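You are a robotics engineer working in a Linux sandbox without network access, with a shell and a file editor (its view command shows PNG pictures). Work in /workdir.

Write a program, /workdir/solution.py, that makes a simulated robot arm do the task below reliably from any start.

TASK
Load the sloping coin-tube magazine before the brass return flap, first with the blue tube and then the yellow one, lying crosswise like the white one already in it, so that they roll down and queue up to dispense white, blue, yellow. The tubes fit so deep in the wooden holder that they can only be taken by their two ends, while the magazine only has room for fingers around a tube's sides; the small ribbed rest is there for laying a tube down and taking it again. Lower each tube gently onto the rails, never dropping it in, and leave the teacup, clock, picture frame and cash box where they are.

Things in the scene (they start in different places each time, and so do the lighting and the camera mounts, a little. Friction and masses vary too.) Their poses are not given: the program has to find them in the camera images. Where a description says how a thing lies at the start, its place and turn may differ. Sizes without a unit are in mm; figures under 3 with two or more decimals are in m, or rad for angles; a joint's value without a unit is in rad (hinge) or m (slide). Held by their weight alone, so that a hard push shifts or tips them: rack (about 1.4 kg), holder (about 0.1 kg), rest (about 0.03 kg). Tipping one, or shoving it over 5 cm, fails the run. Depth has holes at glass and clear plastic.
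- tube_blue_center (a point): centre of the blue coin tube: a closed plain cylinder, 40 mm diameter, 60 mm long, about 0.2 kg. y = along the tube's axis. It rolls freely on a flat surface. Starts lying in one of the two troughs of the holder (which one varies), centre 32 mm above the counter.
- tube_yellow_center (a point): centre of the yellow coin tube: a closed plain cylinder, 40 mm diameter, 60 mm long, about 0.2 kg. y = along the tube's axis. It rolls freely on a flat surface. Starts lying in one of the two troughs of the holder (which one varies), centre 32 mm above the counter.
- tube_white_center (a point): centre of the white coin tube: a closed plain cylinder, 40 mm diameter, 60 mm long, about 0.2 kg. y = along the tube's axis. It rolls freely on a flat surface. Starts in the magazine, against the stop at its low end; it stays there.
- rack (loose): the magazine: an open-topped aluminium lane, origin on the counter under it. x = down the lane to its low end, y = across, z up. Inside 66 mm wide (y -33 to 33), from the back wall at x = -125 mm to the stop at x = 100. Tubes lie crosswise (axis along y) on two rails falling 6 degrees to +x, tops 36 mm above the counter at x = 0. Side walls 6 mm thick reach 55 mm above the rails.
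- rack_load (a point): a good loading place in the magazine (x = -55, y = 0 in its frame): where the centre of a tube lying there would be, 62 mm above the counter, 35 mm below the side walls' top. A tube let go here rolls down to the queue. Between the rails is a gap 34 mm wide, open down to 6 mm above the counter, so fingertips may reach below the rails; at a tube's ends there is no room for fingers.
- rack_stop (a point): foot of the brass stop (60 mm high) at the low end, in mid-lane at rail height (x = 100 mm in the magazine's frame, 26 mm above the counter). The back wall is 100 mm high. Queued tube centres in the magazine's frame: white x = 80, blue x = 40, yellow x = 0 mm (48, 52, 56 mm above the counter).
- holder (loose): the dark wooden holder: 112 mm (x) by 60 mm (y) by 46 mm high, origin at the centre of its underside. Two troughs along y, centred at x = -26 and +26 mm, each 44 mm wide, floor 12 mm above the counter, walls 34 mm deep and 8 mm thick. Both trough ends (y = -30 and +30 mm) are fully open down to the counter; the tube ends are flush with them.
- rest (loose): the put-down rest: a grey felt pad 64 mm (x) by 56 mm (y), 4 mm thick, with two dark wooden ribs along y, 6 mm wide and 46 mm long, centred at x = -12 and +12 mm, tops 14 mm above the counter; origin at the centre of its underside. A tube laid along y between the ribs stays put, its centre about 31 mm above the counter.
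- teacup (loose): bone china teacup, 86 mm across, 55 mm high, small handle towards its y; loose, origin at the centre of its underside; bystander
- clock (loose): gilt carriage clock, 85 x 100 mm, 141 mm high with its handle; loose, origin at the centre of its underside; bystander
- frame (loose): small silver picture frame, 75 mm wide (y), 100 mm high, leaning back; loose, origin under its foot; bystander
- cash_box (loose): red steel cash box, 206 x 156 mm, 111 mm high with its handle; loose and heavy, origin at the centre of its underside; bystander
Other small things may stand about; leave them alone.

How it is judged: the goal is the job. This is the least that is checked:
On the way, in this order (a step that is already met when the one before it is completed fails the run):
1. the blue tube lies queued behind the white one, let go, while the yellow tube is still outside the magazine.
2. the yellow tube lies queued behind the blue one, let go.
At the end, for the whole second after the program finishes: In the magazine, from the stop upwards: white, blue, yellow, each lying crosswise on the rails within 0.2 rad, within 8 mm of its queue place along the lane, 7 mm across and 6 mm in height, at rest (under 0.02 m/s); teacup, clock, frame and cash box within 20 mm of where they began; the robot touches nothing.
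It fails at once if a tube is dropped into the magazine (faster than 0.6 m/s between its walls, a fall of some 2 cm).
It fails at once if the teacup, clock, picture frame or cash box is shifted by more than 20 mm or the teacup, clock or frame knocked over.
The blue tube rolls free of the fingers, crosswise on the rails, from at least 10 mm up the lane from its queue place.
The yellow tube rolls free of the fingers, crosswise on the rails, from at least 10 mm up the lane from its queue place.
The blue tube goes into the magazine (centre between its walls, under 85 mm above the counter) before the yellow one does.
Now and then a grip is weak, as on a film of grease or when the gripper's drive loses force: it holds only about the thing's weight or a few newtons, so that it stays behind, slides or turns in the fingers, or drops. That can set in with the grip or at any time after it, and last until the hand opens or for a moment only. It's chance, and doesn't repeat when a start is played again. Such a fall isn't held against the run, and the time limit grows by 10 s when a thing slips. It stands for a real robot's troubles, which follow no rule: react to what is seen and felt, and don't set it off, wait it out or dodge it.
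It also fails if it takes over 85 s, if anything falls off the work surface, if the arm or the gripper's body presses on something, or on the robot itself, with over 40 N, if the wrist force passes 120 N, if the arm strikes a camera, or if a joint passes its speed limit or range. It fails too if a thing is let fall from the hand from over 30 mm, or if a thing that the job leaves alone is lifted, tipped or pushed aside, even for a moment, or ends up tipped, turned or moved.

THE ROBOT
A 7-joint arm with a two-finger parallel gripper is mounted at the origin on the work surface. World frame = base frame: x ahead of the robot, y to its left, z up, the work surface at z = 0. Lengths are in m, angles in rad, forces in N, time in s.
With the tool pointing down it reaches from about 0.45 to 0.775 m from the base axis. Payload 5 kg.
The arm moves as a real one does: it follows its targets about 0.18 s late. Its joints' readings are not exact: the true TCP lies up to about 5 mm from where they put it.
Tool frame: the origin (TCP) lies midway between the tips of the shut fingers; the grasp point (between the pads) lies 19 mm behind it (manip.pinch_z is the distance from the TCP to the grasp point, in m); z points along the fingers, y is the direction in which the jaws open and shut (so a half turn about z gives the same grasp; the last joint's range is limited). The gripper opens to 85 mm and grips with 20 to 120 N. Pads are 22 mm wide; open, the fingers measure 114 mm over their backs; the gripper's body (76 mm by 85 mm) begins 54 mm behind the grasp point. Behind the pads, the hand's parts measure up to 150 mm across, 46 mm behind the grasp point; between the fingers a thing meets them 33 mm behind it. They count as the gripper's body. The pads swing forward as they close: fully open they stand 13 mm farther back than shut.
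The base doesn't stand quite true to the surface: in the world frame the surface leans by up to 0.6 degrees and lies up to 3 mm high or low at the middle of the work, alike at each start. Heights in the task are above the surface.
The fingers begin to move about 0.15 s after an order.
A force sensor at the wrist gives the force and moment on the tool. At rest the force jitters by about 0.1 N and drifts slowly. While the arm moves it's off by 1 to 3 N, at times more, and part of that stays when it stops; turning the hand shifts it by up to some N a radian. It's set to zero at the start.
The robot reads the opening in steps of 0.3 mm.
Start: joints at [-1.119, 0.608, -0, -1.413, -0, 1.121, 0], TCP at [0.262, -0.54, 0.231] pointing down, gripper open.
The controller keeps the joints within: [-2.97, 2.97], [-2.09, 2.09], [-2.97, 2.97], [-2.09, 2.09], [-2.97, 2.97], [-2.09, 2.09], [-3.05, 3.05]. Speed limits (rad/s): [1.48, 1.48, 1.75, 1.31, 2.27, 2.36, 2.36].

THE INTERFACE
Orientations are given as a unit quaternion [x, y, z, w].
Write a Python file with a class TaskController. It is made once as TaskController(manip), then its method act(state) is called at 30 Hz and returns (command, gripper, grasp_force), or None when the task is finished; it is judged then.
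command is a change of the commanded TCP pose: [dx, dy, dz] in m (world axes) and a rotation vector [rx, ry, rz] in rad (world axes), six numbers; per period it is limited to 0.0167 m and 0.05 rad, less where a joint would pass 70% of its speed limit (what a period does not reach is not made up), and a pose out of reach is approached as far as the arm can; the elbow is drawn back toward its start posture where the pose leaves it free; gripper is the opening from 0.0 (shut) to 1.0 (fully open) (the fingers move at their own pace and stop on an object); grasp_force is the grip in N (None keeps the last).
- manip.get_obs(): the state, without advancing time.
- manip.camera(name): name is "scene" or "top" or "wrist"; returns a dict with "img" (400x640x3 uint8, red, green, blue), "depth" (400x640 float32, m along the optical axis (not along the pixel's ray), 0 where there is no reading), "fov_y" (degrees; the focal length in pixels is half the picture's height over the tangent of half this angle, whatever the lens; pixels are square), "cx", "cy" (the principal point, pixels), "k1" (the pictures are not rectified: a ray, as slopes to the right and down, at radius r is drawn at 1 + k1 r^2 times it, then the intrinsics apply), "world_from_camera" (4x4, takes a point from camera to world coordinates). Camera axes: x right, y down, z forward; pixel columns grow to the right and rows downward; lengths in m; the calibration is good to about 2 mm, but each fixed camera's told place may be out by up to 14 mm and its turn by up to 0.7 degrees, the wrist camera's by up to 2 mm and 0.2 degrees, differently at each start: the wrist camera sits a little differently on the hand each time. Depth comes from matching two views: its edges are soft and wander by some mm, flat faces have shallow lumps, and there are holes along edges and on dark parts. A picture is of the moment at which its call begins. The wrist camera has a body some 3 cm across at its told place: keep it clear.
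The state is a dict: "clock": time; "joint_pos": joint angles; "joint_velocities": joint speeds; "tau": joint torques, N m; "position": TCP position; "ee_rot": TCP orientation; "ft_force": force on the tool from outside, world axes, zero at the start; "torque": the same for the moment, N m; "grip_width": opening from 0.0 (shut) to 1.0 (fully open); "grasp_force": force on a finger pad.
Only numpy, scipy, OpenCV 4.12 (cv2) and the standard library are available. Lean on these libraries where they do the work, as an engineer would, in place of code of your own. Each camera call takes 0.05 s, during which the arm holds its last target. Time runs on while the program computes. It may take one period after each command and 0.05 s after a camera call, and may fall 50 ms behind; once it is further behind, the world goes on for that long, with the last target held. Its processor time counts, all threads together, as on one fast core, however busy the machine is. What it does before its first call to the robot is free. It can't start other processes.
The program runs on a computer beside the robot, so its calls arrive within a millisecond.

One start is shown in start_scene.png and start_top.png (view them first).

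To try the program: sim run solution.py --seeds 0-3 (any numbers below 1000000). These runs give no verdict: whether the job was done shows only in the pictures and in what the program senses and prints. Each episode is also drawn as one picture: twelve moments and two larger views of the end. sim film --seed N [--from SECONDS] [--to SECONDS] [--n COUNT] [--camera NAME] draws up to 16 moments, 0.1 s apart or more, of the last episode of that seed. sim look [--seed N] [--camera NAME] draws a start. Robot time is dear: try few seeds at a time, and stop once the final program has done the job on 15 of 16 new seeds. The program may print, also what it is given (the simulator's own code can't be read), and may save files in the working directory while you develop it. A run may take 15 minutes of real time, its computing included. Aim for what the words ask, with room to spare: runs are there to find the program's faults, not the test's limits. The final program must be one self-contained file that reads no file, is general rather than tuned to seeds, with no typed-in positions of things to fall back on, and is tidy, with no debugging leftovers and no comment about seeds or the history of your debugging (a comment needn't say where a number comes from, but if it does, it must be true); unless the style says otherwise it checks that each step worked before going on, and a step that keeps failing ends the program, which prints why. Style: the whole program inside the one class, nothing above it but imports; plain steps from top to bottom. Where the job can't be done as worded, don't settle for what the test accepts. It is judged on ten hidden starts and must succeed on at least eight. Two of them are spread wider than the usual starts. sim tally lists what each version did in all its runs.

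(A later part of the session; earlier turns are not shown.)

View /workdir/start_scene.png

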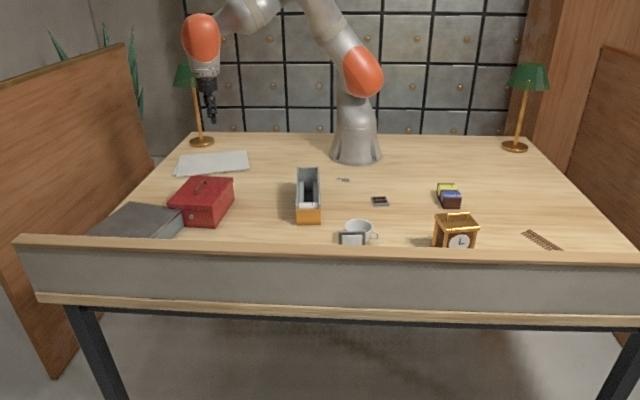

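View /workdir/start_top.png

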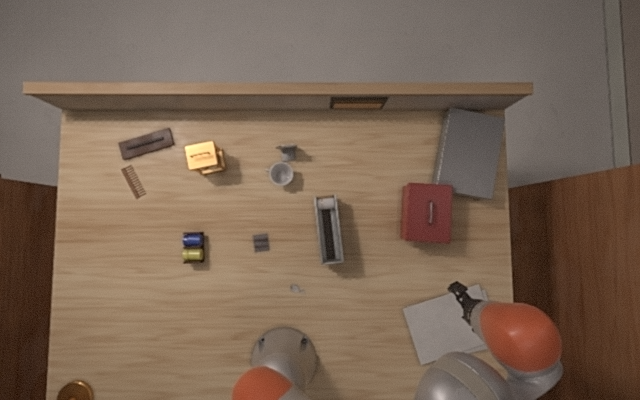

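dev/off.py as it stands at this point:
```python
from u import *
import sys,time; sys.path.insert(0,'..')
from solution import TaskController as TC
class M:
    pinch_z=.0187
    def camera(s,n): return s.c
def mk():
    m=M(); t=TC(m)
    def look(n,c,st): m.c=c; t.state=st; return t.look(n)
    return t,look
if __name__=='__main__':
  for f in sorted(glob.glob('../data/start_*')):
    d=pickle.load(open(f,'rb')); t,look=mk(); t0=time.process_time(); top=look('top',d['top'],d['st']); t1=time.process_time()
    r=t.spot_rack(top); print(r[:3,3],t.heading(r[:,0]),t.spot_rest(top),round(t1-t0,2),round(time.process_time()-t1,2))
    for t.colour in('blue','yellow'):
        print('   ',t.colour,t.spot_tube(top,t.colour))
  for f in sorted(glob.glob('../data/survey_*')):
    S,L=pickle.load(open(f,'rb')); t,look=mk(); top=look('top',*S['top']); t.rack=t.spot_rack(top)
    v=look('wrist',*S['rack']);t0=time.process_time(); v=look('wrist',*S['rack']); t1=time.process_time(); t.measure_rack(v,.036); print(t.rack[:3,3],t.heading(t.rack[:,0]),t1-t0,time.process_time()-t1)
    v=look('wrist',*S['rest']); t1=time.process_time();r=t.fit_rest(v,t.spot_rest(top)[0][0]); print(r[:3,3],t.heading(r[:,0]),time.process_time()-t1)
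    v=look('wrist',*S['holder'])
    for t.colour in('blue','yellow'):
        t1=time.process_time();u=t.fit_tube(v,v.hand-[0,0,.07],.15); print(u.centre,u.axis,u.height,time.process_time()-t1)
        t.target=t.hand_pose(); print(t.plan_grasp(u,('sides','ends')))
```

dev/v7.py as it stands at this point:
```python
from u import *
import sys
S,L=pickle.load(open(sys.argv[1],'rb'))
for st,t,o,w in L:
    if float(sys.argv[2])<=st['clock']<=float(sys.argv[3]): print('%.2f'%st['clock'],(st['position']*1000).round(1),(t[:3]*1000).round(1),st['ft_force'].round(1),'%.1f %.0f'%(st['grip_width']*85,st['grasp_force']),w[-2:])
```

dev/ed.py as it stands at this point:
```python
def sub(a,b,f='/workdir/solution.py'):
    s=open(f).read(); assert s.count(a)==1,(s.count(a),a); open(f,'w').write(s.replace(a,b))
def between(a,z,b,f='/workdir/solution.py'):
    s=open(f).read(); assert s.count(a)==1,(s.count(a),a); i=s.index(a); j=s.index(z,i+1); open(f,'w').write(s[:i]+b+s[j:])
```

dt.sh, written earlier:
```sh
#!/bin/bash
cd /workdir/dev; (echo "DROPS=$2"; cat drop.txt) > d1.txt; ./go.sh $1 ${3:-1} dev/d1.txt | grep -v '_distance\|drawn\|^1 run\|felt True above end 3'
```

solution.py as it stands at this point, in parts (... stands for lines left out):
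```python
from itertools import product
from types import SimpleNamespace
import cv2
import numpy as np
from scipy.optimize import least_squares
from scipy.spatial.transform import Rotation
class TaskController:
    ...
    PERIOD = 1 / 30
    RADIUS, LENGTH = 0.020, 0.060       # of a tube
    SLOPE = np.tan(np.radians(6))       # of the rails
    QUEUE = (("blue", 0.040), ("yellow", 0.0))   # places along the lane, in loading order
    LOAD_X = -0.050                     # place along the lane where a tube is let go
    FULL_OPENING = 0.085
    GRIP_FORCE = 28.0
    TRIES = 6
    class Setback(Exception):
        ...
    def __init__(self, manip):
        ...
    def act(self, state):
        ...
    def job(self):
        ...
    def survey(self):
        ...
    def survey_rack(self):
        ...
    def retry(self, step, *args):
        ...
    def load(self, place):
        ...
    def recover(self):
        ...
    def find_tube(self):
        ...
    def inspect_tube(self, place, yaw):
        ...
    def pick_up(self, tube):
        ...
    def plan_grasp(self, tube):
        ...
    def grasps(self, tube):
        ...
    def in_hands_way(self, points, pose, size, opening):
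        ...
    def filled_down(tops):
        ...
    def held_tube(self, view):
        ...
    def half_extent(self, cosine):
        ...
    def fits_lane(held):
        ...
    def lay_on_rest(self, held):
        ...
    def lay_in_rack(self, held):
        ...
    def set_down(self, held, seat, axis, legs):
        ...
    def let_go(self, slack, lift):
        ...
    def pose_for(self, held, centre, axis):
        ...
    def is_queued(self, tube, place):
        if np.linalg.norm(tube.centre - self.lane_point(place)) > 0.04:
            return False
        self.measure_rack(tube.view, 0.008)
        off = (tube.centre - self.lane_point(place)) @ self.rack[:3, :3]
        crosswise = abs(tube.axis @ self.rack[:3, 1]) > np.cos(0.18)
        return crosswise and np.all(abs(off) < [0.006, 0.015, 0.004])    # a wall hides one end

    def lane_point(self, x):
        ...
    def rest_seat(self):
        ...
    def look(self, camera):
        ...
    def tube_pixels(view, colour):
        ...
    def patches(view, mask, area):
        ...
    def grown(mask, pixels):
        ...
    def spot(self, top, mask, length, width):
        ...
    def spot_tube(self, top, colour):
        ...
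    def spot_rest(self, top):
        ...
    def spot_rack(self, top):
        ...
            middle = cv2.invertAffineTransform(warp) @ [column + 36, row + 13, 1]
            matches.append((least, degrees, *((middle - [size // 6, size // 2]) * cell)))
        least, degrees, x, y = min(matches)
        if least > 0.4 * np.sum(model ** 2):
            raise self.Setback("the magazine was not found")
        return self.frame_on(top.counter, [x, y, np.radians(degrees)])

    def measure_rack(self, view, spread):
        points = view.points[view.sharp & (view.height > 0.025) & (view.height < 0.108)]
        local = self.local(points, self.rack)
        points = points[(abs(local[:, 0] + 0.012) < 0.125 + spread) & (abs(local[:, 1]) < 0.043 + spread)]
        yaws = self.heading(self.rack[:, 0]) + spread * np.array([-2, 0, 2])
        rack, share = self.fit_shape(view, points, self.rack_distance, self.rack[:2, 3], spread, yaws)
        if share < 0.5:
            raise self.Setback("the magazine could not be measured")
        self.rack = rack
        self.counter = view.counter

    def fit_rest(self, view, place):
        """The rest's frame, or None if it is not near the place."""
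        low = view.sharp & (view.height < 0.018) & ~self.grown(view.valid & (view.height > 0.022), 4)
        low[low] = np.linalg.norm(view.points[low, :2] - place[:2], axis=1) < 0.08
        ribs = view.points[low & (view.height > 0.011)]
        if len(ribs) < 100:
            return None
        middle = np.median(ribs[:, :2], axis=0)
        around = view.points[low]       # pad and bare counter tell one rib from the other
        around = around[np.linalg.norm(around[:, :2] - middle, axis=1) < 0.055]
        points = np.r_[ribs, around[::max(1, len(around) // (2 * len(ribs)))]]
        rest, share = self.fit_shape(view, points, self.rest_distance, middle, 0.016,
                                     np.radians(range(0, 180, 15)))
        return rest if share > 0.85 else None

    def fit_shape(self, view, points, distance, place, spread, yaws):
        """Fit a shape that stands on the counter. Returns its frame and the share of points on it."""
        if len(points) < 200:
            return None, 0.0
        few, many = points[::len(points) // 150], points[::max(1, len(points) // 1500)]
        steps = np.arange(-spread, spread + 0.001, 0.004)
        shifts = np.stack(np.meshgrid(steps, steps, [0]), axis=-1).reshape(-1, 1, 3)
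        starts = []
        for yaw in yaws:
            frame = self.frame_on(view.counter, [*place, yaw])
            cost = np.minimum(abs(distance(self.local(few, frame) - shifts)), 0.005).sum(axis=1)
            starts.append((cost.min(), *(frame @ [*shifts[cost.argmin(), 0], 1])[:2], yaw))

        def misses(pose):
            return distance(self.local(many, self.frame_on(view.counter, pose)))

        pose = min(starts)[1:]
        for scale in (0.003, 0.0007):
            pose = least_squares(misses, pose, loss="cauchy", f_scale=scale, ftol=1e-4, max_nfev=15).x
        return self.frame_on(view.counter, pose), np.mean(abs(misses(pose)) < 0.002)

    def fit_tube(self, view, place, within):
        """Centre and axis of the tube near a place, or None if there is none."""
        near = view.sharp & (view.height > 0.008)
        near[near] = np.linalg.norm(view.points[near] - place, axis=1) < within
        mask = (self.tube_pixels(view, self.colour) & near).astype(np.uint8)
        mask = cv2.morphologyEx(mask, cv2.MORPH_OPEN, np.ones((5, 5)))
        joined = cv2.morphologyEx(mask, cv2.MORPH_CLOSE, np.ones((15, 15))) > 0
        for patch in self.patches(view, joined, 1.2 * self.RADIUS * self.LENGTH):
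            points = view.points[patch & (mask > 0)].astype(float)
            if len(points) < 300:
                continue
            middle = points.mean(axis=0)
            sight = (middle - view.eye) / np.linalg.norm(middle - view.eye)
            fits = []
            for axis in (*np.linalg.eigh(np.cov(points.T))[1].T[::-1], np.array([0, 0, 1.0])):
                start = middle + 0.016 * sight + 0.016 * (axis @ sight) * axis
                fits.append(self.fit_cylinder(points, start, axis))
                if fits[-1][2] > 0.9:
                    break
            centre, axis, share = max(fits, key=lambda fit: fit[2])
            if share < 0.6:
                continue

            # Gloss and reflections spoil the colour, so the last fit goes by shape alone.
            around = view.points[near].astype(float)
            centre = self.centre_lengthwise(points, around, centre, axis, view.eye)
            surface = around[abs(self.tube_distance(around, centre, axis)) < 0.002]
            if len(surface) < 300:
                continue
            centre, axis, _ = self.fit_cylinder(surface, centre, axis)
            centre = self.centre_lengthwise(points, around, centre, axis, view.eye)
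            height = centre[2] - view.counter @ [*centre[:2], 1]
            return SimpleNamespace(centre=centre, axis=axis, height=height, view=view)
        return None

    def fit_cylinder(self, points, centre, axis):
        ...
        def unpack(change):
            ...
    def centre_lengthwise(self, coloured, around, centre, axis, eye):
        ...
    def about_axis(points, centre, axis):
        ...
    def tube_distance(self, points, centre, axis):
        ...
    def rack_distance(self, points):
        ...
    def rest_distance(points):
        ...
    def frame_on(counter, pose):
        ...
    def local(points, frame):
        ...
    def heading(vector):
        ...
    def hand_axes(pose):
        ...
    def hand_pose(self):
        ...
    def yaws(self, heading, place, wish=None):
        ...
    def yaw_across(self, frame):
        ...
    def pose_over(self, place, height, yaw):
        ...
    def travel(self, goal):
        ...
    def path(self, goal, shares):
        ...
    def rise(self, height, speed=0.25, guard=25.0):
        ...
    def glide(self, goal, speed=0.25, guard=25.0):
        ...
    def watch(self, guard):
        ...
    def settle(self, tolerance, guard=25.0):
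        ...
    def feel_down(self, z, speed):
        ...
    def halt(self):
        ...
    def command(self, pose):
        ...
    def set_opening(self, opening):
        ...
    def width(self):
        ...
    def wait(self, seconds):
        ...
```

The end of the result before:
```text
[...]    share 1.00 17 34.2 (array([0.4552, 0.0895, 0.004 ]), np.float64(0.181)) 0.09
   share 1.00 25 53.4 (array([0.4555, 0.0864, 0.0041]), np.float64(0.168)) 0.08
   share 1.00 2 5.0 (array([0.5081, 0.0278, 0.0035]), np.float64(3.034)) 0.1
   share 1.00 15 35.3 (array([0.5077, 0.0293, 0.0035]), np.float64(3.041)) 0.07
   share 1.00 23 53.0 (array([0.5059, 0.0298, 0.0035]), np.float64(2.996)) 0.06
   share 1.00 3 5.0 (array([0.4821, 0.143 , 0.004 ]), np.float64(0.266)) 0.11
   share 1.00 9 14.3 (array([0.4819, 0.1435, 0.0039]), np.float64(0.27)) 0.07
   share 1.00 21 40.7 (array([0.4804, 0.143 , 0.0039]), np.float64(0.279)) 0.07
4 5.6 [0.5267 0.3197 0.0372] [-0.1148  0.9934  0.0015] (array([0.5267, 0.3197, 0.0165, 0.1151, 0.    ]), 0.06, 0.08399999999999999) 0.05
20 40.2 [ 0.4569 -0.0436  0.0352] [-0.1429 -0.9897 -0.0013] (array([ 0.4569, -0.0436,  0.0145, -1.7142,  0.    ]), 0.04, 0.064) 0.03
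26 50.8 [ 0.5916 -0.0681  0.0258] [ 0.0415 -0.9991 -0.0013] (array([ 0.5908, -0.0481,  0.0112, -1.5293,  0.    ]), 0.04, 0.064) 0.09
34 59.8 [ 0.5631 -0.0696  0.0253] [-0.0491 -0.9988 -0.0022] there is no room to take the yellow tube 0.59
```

```bash
cd /workdir/dev; rm ../data/run_217814773; ./dt.sh 3 "[('blue','lay_on_rest',.3,.07),('yellow','lay_in_rack',1.15,.3)]"
```

```text
seed 3: ran (39.79 s, 0.07 s of it while the program computed)
  peaks (forces smoothed over 0.04 s; joint_speed as a share of its limit): {'wrist_N': 6.8, 'joint_speed': 0.57}
  printed:
    /workdir/data/run_218317740
        5.4 grasp [0.5043 0.246  0.0373] [-0.2061 -0.9785  0.0009] 0.0317 [ 0.5043  0.246   0.0166 -0.2076  0.    ] 0.06 0.08399999999999999
        8.1 held [  0.2844   1.1356 -20.3346] [-0.0001 -1.     -0.0018] w 59.4 F 31
        8.4 FORCED SLIP [0.5042 0.2459 0.0547]
    8.9 s: the blue tube slipped out of the fingers.
       10.7 grasp [0.4957 0.2059 0.0337] [0.1992 0.9193 0.3394] 0.0283 [ 0.4941  0.1982  0.0126  1.3574 -0.2   ] 0.04 0.064
       14.8 held [ 11.6666   1.0112 -18.3982] [-0.9899 -0.0044  0.1419] w 38.9 F 29
       17.8 held [ 11.698    0.8872 -18.3664] [ 0.9901  0.0077 -0.14  ] w 38.9 F 29
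       22.5 grasp [ 0.518  -0.0975  0.0369] [-0.1204  0.9927 -0.0062] 0.0313 [ 0.518  -0.0975  0.0162  1.6914  0.    ] 0.04 0.064
       25.1 held [ -1.0346   0.8748 -20.3505] [ 0.9999 -0.005   0.0107] w 38.9 F 28
       26.9 held [ -0.996    0.8032 -20.3766] [ 1.     -0.0017  0.0065] w 38.9 F 28
       28.2 felt True above end 2.1 [-0.4315 -1.9838  7.5389]
       28.2 held [ -1.0188   0.8335 -20.3571] [ 0.9999 -0.0006 -0.01  ] w 38.9 F 29
    28.2 s: the blue tube stopped short of its seat.
       28.8 held [ -1.0026   0.8132 -20.3788] [ 1.     -0.0008  0.0087] w 38.9 F 28
       29.3 held [ -1.0067   0.8135 -20.3333] [1.     0.0026 0.008 ] w 38.9 F 28
       30.7 felt True above end 2.1 [-0.5209 -1.9854  7.4275]
       30.7 held [ -1.0228   0.8597 -20.3413] [ 0.9999 -0.0005 -0.0132] w 38.9 F 29
    30.7 s: the blue tube stopped short of its seat.
       31.2 held [ -0.9955   0.8235 -20.3503] [ 1.     -0.0048  0.0086] w 38.9 F 28
       31.7 held [ -0.9837   0.8165 -20.3287] [ 1.     -0.005   0.0072] w 38.9 F 28
       33.1 felt True above end 2.1 [-0.0432 -1.2317  7.7188]
       33.1 held [ -0.9952   0.8066 -20.3362] [ 0.9999 -0.0046 -0.0127] w 38.9 F 29
    33.1 s: the blue tube stopped short of its seat.
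       33.7 held [ -1.0189   0.8722 -20.3317] [ 1.     -0.0053  0.0069] w 38.9 F 28
       34.1 held [ -1.01     0.8247 -20.2834] [1.     0.0007 0.0084] w 38.9 F 28
       35.5 felt True above end 2.1 [-0.7374 -1.954   7.8671]
       35.5 held [ -0.9711   0.8203 -20.3158] [ 1.      0.0011 -0.0097] w 38.9 F 29
    35.5 s: the blue tube stopped short of its seat.
       36.1 held [ -0.988    0.8273 -20.3248] [ 1.     -0.0021  0.0053] w 38.9 F 28
       36.6 held [ -0.9987   0.8995 -20.3396] [ 1.     -0.0024  0.0083] w 38.9 F 28
       37.9 felt True above end 2.1 [-0.6405 -1.5817  7.6745]
       37.9 held [ -1.0435   0.8762 -20.35  ] [ 1.     -0.0021 -0.0085] w 38.9 F 29
    37.9 s: the blue tube stopped short of its seat.
    Stopped: 6 tries failed; in the last, the blue tube stopped short of its seat.
```

```bash
cd /workdir/dev; cat > v14.py <<'E'
from off import *
def scat(a,b,sc,W=900,H=640,z0=50):
    im=np.full((H,W,3),255,np.uint8)
    for k in range(-200,200,10):
        cv2.line(im,(int(W/2+k*sc),0),(int(W/2+k*sc),H),(255,200,200) if k else (0,0,255)); cv2.line(im,(0,int(H-20-(k-z0)*sc)),(W,int(H-20-(k-z0)*sc)),(255,200,200))
    for k in(-39,-33,33,39): cv2.line(im,(int(W/2+k*sc),0),(int(W/2+k*sc),H),(0,200,0))
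    u=(W/2+a*1000*sc).astype(int);v=(H-20-(b*1000-z0)*sc).astype(int);k=(u>=0)&(u<W)&(v>=0)&(v<H); im[v[k],u[k]]=0; return im
S,L=pickle.load(open(sys.argv[1],'rb')); t,look=mk(); t.rack=t.spot_rack(look(*S[0][:3])); t.measure_rack(look(*S[1][:3]),.036); t.colour='blue'; ims=[]
for i,(n,c,st,wh) in enumerate(S):
    if n=='wrist' and 'lay_in_rack' in wh and len(ims)<2:
        v=look(n,c,st); t.measure_rack(v,.012); h=t.held_tube(v); cen=t.local(v.hand+v.hand_axes@h.centre,t.rack)
        print(i,st['clock'],t.rack[:3,3],t.heading(t.rack[:,0]),v.counter,cen*1000,st['position'],t.local(v.eye,t.rack))
        q=t.local(v.points[v.valid],t.rack); m=abs(q[:,0]-cen[0])<.012
        ims.append(np.hstack([cv2.resize(c['img'][...,::-1],(1024,640)),scat(q[m,1],q[m,2],5.5)]))
cv2.imwrite('../m.png',np.vstack(ims))
E
python3 v14.py ../data/run_218317740; python3 v7.py ../data/run_218317740 26.8 28.3 | awk 'NR%3==0'
```

View /workdir/m.png

```text
13 26.8917 [ 0.5681 -0.236   0.0064] 0.015333990814777675 [ 0.0101 -0.0025  0.0001] [-51.3326  -3.7748 141.406 ] [ 0.5146 -0.2391  0.1269] [-0.0689  0.078   0.2654]
14 28.2417 [ 0.5681 -0.2359  0.0064] 0.016538061009442096 [ 0.0104 -0.0025 -0.0001] [-49.3538  -0.3633 114.4635] [ 0.5167 -0.2356  0.1   ] [-0.0668  0.082   0.2381]
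26.89 [ 514.6 -239.1  126.9] [ 514.6 -240.   126.4] [-2.1 -2.  -2.5] 38.9 28 ['set_down', 'glide']
27.04 [ 514.5 -239.9  126.8] [ 515.4 -238.2  119.1] [-2.4 -2.1 -1.9] 38.9 28 ['set_down', 'glide']
27.14 [ 514.9 -239.4  124.2] [ 516.4 -236.1  110.3] [-2.9 -2.1 -1.9] 38.9 28 ['set_down', 'glide']
27.24 [ 515.6 -238.   117.8] [ 516.7 -235.5  107.9] [-2.8 -0.9 -3.2] 38.9 28 ['set_down', 'settle']
27.34 [ 516.1 -236.4  111.9] [ 516.7 -235.5  107.9] [-2.8 -1.3 -3.3] 38.9 28 ['set_down', 'settle']
27.44 [ 516.5 -235.8  109.2] [ 516.7 -235.5  107.9] [-2.4 -1.7 -3.3] 38.9 28 ['set_down', 'settle']
27.54 [ 516.6 -235.6  108.3] [ 516.7 -235.5  107.4] [-2.7 -1.7 -3.2] 38.9 28 ['feel_down', 'feel_down']
27.64 [ 516.6 -235.6  107.9] [ 516.7 -235.5  105.9] [-2.7 -1.8 -2.4] 38.9 28 ['feel_down', 'feel_down']
27.74 [ 516.7 -235.5  107. ] [ 516.7 -235.5  104.4] [-2.3 -1.9 -2.5] 38.9 28 ['feel_down', 'feel_down']
27.84 [ 516.6 -235.5  105.7] [ 516.7 -235.5  102.9] [-2.6 -1.9 -2.4] 38.9 28 ['feel_down', 'feel_down']
27.94 [ 516.6 -235.5  104.3] [ 516.7 -235.5  101.4] [-2.1 -1.9 -2.8] 38.9 28 ['feel_down', 'feel_down']
28.04 [ 516.6 -235.5  102.8] [ 516.7 -235.5   99.9] [-2.7 -1.8 -2.4] 38.9 28 ['feel_down', 'feel_down']
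28.14 [ 516.6 -235.5  101.3] [ 516.7 -235.5   98.4] [-2.2 -1.9 -3. ] 38.9 28 ['feel_down', 'feel_down']
28.24 [ 516.7 -235.6  100. ] [ 516.7 -235.6  100. ] [-3.1 -3.7  4.4] 38.9 29 ['recover', 'halt']
```

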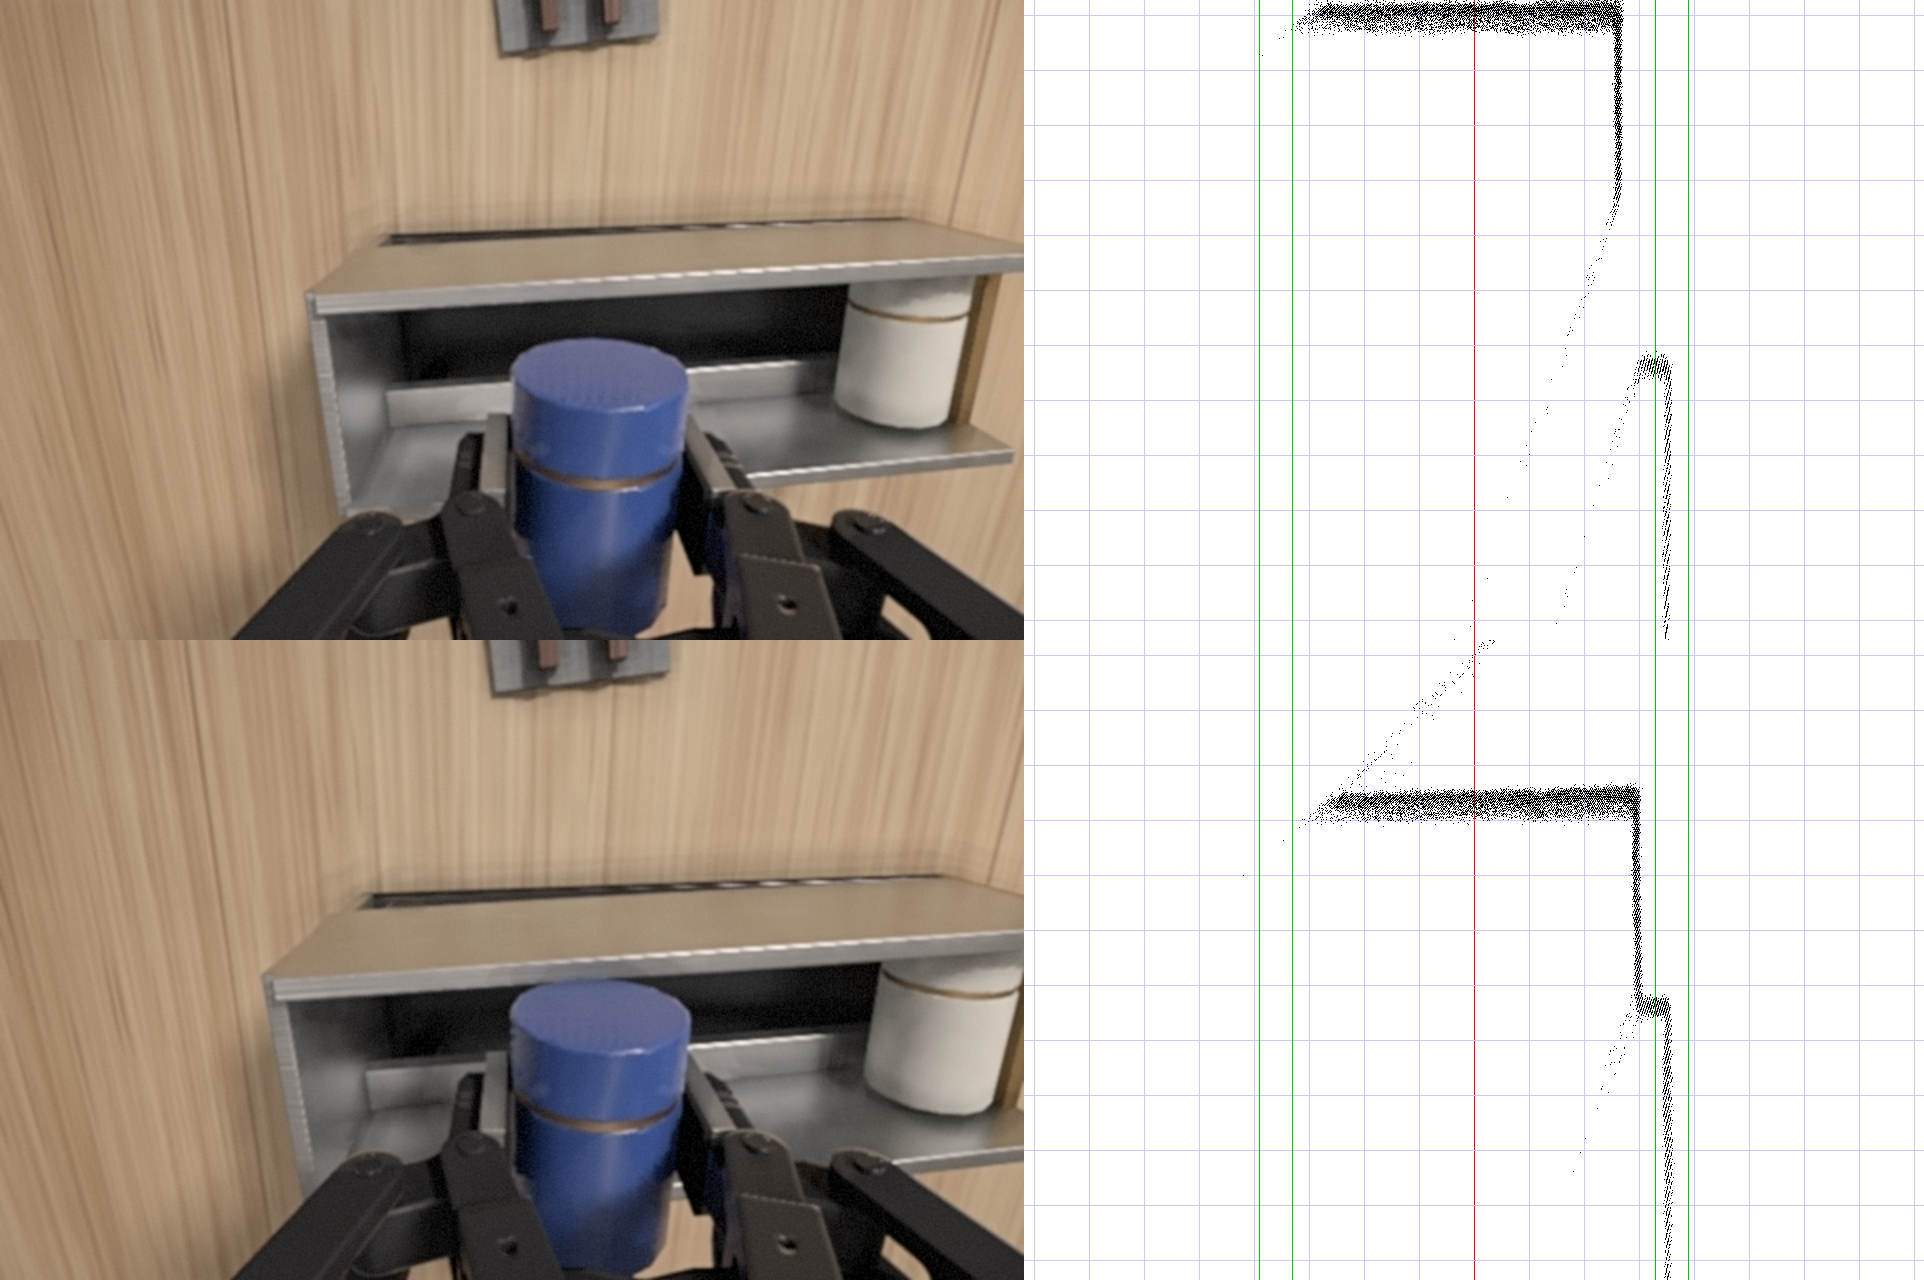

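```bash
cd /workdir/dev; python3 - <<'E'
from ed import *
between('    def measure_rack','    def fit_rest','''    def measure_rack(self, view, spread):
        """Improve the magazine's frame, which may be out by the spread."""
        tubes = self.tube_pixels(view, "blue") | self.tube_pixels(view, "yellow")
        points = view.points[view.sharp & (view.height > 0.025) & (view.height < 0.108)
                             & ~self.grown(tubes, 3)]
        x, y, _ = self.local(points, self.rack).T
        points = points[(abs(x + 0.012) < 0.125 + spread) & (abs(y) < 0.043 + spread)]
        yaws = self.heading(self.rack[:, 0]) + 0.02 * np.arange(-4, 5)
        rack, share = self.fit_shape(view, points, self.rack_distance, self.rack[:2, 3], spread, yaws)
        if share < 0.8:
            raise self.Setback("the magazine could not be measured")
        self.rack, self.counter = rack, view.counter

''')
between('''        steps = np.arange(-spread''','''    def fit_tube''','''        steps = np.arange(-spread, spread + 0.001, 0.003)
        shifts = np.stack(np.meshgrid(steps, steps, [0]), axis=-1).reshape(-1, 1, 3)
        starts = []
        for yaw in yaws:
            frame = self.frame_on(view.counter, [*place, yaw])
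            cost = np.minimum(abs(distance(self.local(few, frame) - shifts)), 0.004).sum(axis=1)
            starts += [(cost[i], *(frame @ [*shifts[i, 0], 1])[:2], yaw) for i in np.argsort(cost)[:2]]

        def misses(pose):
            return distance(self.local(many, self.frame_on(view.counter, pose)))

        fits = []       # a thin wall can be fitted by its wrong face, so try several starts
        for _, *pose in sorted(starts)[:8]:
            for scale in (0.002, 0.0007):
                pose = least_squares(misses, pose, loss="cauchy", f_scale=scale, ftol=1e-4, max_nfev=15).x
            fits.append((self.frame_on(view.counter, pose), np.mean(abs(misses(pose)) < 0.002)))
            if fits[-1][1] > 0.95:
                break
        return max(fits, key=lambda fit: fit[1])

''')
sub('middle, 0.016,','middle, 0.015,')
sub('self.measure_rack(tube.view, 0.008)','self.measure_rack(tube.view, 0.012)')
E
cat > v15.py <<'E'
from off import *
rng=np.random.default_rng(0)
for f in sorted(glob.glob('../data/run_*')):
  S,L=pickle.load(open(f,'rb')); t,look=mk(); k=S[0][0]!='top'; t.rack=t.spot_rack(look(*S[k][:3])); fs=t.fit_shape
  def w(*a):
    r=fs(*a); sh.append(round(float(r[1]),2)); return r
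  t.fit_shape=w; sh=[]; v=look(*S[k+1][:3]); t.measure_rack(v,.036); base=t.rack.copy(); print(f)
  for i,(n,c,st,wh) in enumerate(S):
    if n!='wrist' or np.linalg.norm(st['position'][:2]-base[:2,3])>.07 or st['position'][2]<.11: continue
    v=look(n,c,st); sh=[]; res=[]; t0=time.process_time(); sp=.036 if i==k+1 else .012
    for j in range(4):
        t.rack=t.frame_on(v.counter,np.r_[base[:2,3],t.heading(base[:,0])]+rng.uniform(-1,1,3)*[sp*.6,sp*.6,.06])
        try: t.measure_rack(v,sp); res.append([*t.local(t.lane_point(-.05),base)[:2]*1000+[50,0],1000*(t.heading(t.rack[:,0])-t.heading(base[:,0]))])
        except Exception as e: res.append([99,99,99])
    res=np.array(res); print('  ',i,sh,res.mean(0).round(1),np.ptp(res,axis=0).round(1),round((time.process_time()-t0)/4,2))
E
OMP_NUM_THREADS=1 python3 v15.py
```

```text
../data/run_216192339
   2 [1.0, 1.0, 1.0, 1.0] [-0. -0. -0.] [0. 0. 0.] 0.14
   14 [1.0, 1.0, 1.0, 1.0] [ 0.   0.3 -1.8] [0. 0. 0.] 0.04
   28 [1.0, 1.0, 1.0, 1.0] [ 0.6  0.5 -0.6] [0. 0. 0.] 0.04
../data/run_216482871
   2 [1.0, 1.0, 1.0, 1.0] [-0. -0.  0.] [0. 0. 0.] 0.12
   13 [1.0, 1.0, 1.0, 1.0] [-0.2  0.4 -1.2] [0. 0. 0.] 0.04
   14 [1.0, 1.0, 1.0, 1.0] [ 0.6 -0.2 -0.2] [0. 0. 0.] 0.03
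   15 [0.99, 0.99, 0.99, 0.99] [ 0.5 -0.3  0.1] [0. 0. 0.] 0.04
   25 [1.0, 1.0, 1.0, 1.0] [ 0.5  0.4 -0.6] [0. 0. 0.] 0.03
   26 [0.99, 0.99, 0.99, 0.99] [0.7 0.  0.6] [0. 0. 0.] 0.04
   27 [0.99, 0.99, 0.99, 0.99] [ 0.7 -0.   0.5] [0. 0. 0.] 0.05
../data/run_216482909
   2 [1.0, 1.0, 1.0, 1.0] [ 0.  0. -0.] [0. 0. 0.] 0.09
   13 [1.0, 1.0, 1.0, 1.0] [ 0.2  0.5 -3. ] [0. 0. 0.] 0.06
   14 [1.0, 1.0, 1.0, 1.0] [ 0.6 -0.1 -1.3] [0. 0. 0.] 0.03
   15 [1.0, 1.0, 1.0, 1.0] [ 0.5 -0.  -1.6] [0. 0. 0.] 0.03
   25 [0.99, 0.99, 0.99, 0.99] [ 0.6  0.6 -1.7] [0. 0. 0.] 0.03
   26 [0.99, 0.99, 0.99, 0.99] [ 0.7  0.2 -1. ] [0. 0. 0.] 0.03
   27 [0.99, 0.99, 0.99, 0.99] [ 0.7  0.1 -0.8] [0. 0. 0.] 0.03
../data/run_216483021
   2 [1.0, 1.0, 1.0, 1.0] [ 0.  0. -0.] [0. 0. 0.] 0.11
   13 [1.0, 1.0, 1.0, 1.0] [-0.1  0.6 -1.6] [0. 0. 0.] 0.04
   26 [1.0, 1.0, 1.0, 1.0] [ 0.3  0.6 -1.1] [0. 0. 0.] 0.04
   27 [1.0, 1.0, 1.0, 1.0] [ 0.5  0.  -1. ] [0. 0. 0.] 0.04
   28 [1.0, 1.0, 1.0, 1.0] [ 0.5  0.1 -1. ] [0. 0. 0.] 0.04
../data/run_216483198
   2 [1.0, 1.0, 1.0, 1.0] [ 0.  0. -0.] [0. 0. 0.] 0.11
   13 [1.0, 1.0, 1.0, 1.0] [ 0.2  0.5 -2.3] [0. 0. 0.] 0.03
   14 [1.0, 1.0, 1.0, 1.0] [ 0.6 -0.1 -1.8] [0. 0. 0.] 0.03
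   15 [1.0, 1.0, 1.0, 1.0] [ 0.6 -0.1 -1.6] [0. 0. 0.] 0.03
   25 [1.0, 1.0, 1.0, 1.0] [ 0.6  0.5 -1.2] [0. 0. 0.] 0.03
   26 [1.0, 1.0, 1.0, 1.0] [ 0.8  0.1 -0.9] [0. 0. 0.] 0.03
   27 [1.0, 1.0, 1.0, 1.0] [ 0.7  0.1 -0.8] [0. 0. 0.] 0.04
../data/run_216733725
   2 [1.0, 1.0, 1.0, 1.0] [-0.  0.  0.] [0. 0. 0.] 0.09
   12 [1.0, 1.0, 1.0, 1.0] [-0.1  0.2 -1.5] [0. 0. 0.] 0.03
   13 [1.0, 1.0, 1.0, 1.0] [ 0.7 -0.3 -0.4] [0. 0. 0.] 0.03
   14 [1.0, 1.0, 1.0, 1.0] [ 0.6 -0.3 -0.8] [0. 0. 0.] 0.04
../data/run_217304190
   1 [1.0, 1.0, 1.0, 1.0] [ 0. -0.  0.] [0. 0. 0.] 0.09
   13 [1.0, 1.0, 1.0, 1.0] [ 0.   0.4 -2.3] [0. 0. 0.] 0.03
../data/run_217522558
   1 [1.0, 1.0, 1.0, 1.0] [0. 0. 0.] [0. 0. 0.] 0.13
   9 [1.0, 1.0, 1.0, 1.0] [ 0.2  0.3 -2.6] [0. 0. 0.] 0.04
   27 [0.99, 0.99, 0.99, 0.99] [ 0.7  0.2 -0.3] [0. 0. 0.] 0.04
   28 [1.0, 1.0, 1.0, 1.0] [ 1.1 -0.1  1.3] [0. 0. 0.] 0.04
   29 [1.0, 1.0, 1.0, 1.0] [ 1.  -0.1  0.4] [0. 0. 0.] 0.04
../data/run_217989074
   1 [1.0, 1.0, 1.0, 1.0] [ 0. -0.  0.] [0. 0. 0.] 0.1
   10 [1.0, 1.0, 1.0, 1.0] [ 0.1  0.6 -1.6] [0. 0. 0.] 0.04
   29 [1.0, 1.0, 1.0, 1.0] [ 0.3  0.6 -1.8] [0. 0. 0.] 0.04
   30 [1.0, 1.0, 1.0, 1.0] [ 0.6  0.  -1. ] [0. 0. 0.] 0.04
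   31 [1.0, 1.0, 1.0, 1.0] [ 0.7  0.  -0.8] [0. 0. 0.] 0.04
../data/run_218317740
   1 [1.0, 1.0, 1.0, 1.0] [-0.  0. -0.] [0. 0. 0.] 0.12
   13 [1.0, 1.0, 1.0, 1.0] [ 2.1 -0.3 -1.6] [0. 0. 0.] 0.06
   16 [1.0, 1.0, 1.0, 1.0] [ 2.1 -0.3 -1.1] [0. 0. 0.] 0.05
   19 [1.0, 1.0, 1.0, 1.0] [ 2.2 -0.3 -2.2] [0. 0. 0.] 0.07
   22 [1.0, 1.0, 1.0, 1.0] [ 2.1 -0.3 -2.4] [0. 0. 0.] 0.05
   25 [1.0, 1.0, 1.0, 1.0] [ 2.1 -0.3 -2. ] [0. 0. 0.] 0.04
```

```bash
cd /workdir/dev; python3 - <<'E'
from ed import *
sub('''        if share < 0.8:
            raise self.Setback("the magazine could''','''        if share < 1 - 10 * spread:     # a wider search also takes in more of the neighbours
            raise self.Setback("the magazine could''')
E
rm ../data/run_2164829* ../data/run_2164830*; ./dt.sh 3 "[('blue','lay_on_rest',.3,.07),('yellow','lay_in_rack',1.15,.3)]"
```

```text
seed 3: ran (79.13 s, 0.3 s of it while the program computed)
  peaks (forces smoothed over 0.04 s; joint_speed as a share of its limit): {'wrist_N': 10.57, 'joint_speed': 0.7}
  printed:
    /workdir/data/run_218547912
        5.4 grasp [0.5043 0.2462 0.0373] [-0.2102 -0.9777  0.0014] 0.0317 [ 0.5043  0.2462  0.0166 -0.2118  0.    ] 0.06 0.08399999999999999
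        8.1 held [  0.2124   1.1645 -20.2817] [-0.004  -1.     -0.0043] w 59.4 F 31
        8.4 FORCED SLIP [0.5041 0.2461 0.0548]
    8.9 s: the blue tube slipped out of the fingers.
       10.6 grasp [0.4954 0.2105 0.0353] [0.1586 0.8965 0.4137] 0.0299 [ 0.4947  0.2062  0.0147 -1.7459  0.4   ] 0.04 0.064
       14.7 held [-12.6012   1.0294 -16.6014] [ 0.9996 -0.0032  0.0283] w 38.9 F 29
       17.5 held [-12.6691   0.9737 -16.5545] [-0.9996  0.0043 -0.0268] w 38.9 F 29
       21.6 grasp [ 0.5162 -0.0968  0.0368] [-0.134   0.9909 -0.0081] 0.0313 [ 0.5162 -0.0968  0.0161 -1.4363  0.    ] 0.04 0.064
       24.3 held [ -0.2176   0.8234 -20.3665] [-1.     -0.0013  0.0024] w 38.9 F 28
       26.0 held [ -0.2326   0.9361 -20.3422] [-1.      0.0042 -0.0017] w 38.9 F 28
       32.3 queued True [ 0.3799  3.126  -0.5929] [ 0.0062  1.     -0.0006]
       34.5 grasp [0.5555 0.2351 0.0379] [-0.2125 -0.9772 -0.0057] 0.0316 [ 0.5555  0.2351  0.0172 -0.2141  0.    ] 0.06 0.08399999999999999
       37.3 held [ -0.2521   1.1362 -20.3197] [ 0.0018 -1.     -0.0059] w 59.4 F 31
       40.3 held [ -0.1871   0.9759 -20.3788] [-0.0024  1.      0.0082] w 59.4 F 31
       45.5 grasp [ 0.5151 -0.0968  0.0366] [-0.1257  0.9921 -0.0008] 0.0312 [ 0.5151 -0.0968  0.0159 -1.4447  0.    ] 0.04 0.064
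       48.1 held [  0.1105   0.9722 -20.4147] [-1.      0.0079 -0.0031] w 38.9 F 28
       49.3 FORCED SLIP [ 0.5208 -0.1592  0.1248]
    49.9 s: the yellow tube is not seen in the hand.
       52.3 queued False [-31.4085  -2.8438   6.543 ] [ 0.0996 -0.4632  0.8806]
       52.3 grasp [ 0.535  -0.2425  0.0688] [ 0.1154 -0.4561  0.8824] 0.0626 [ 0.5355 -0.2446  0.0582 -1.323  -0.2   ] 0.04 0.064
       55.3 held [ -0.8173   1.4689 -10.7869] [ 0.6324  0.0037 -0.7747] w 38.9 F 31
       59.5 held [ -0.6027   0.5771 -10.732 ] [-0.6333 -0.0039  0.7739] w 38.9 F 31
       62.6 felt True above end 1.9 [-0.3022  1.0361  5.5597]
       62.6 held [ -0.1919   0.1733 -10.3991] [ 0.6384  0.0003 -0.7697] w 38.9 F 32
       67.0 grasp [ 0.5161 -0.0988  0.0367] [-0.1319  0.9913  0.0022] 0.0312 [ 0.5161 -0.0988  0.016   1.7031  0.    ] 0.04 0.064
       69.7 held [ -0.9839   0.8278 -20.3929] [1.     0.0033 0.0006] w 38.9 F 28
       71.4 held [ -0.942    0.8569 -20.3374] [1.     0.0031 0.0032] w 38.9 F 28
       77.6 queued True [ 0.4483 -2.757  -0.6883] [-0.0059  0.9999  0.0095]
    Done: the tubes are queued white, blue, yellow.
```

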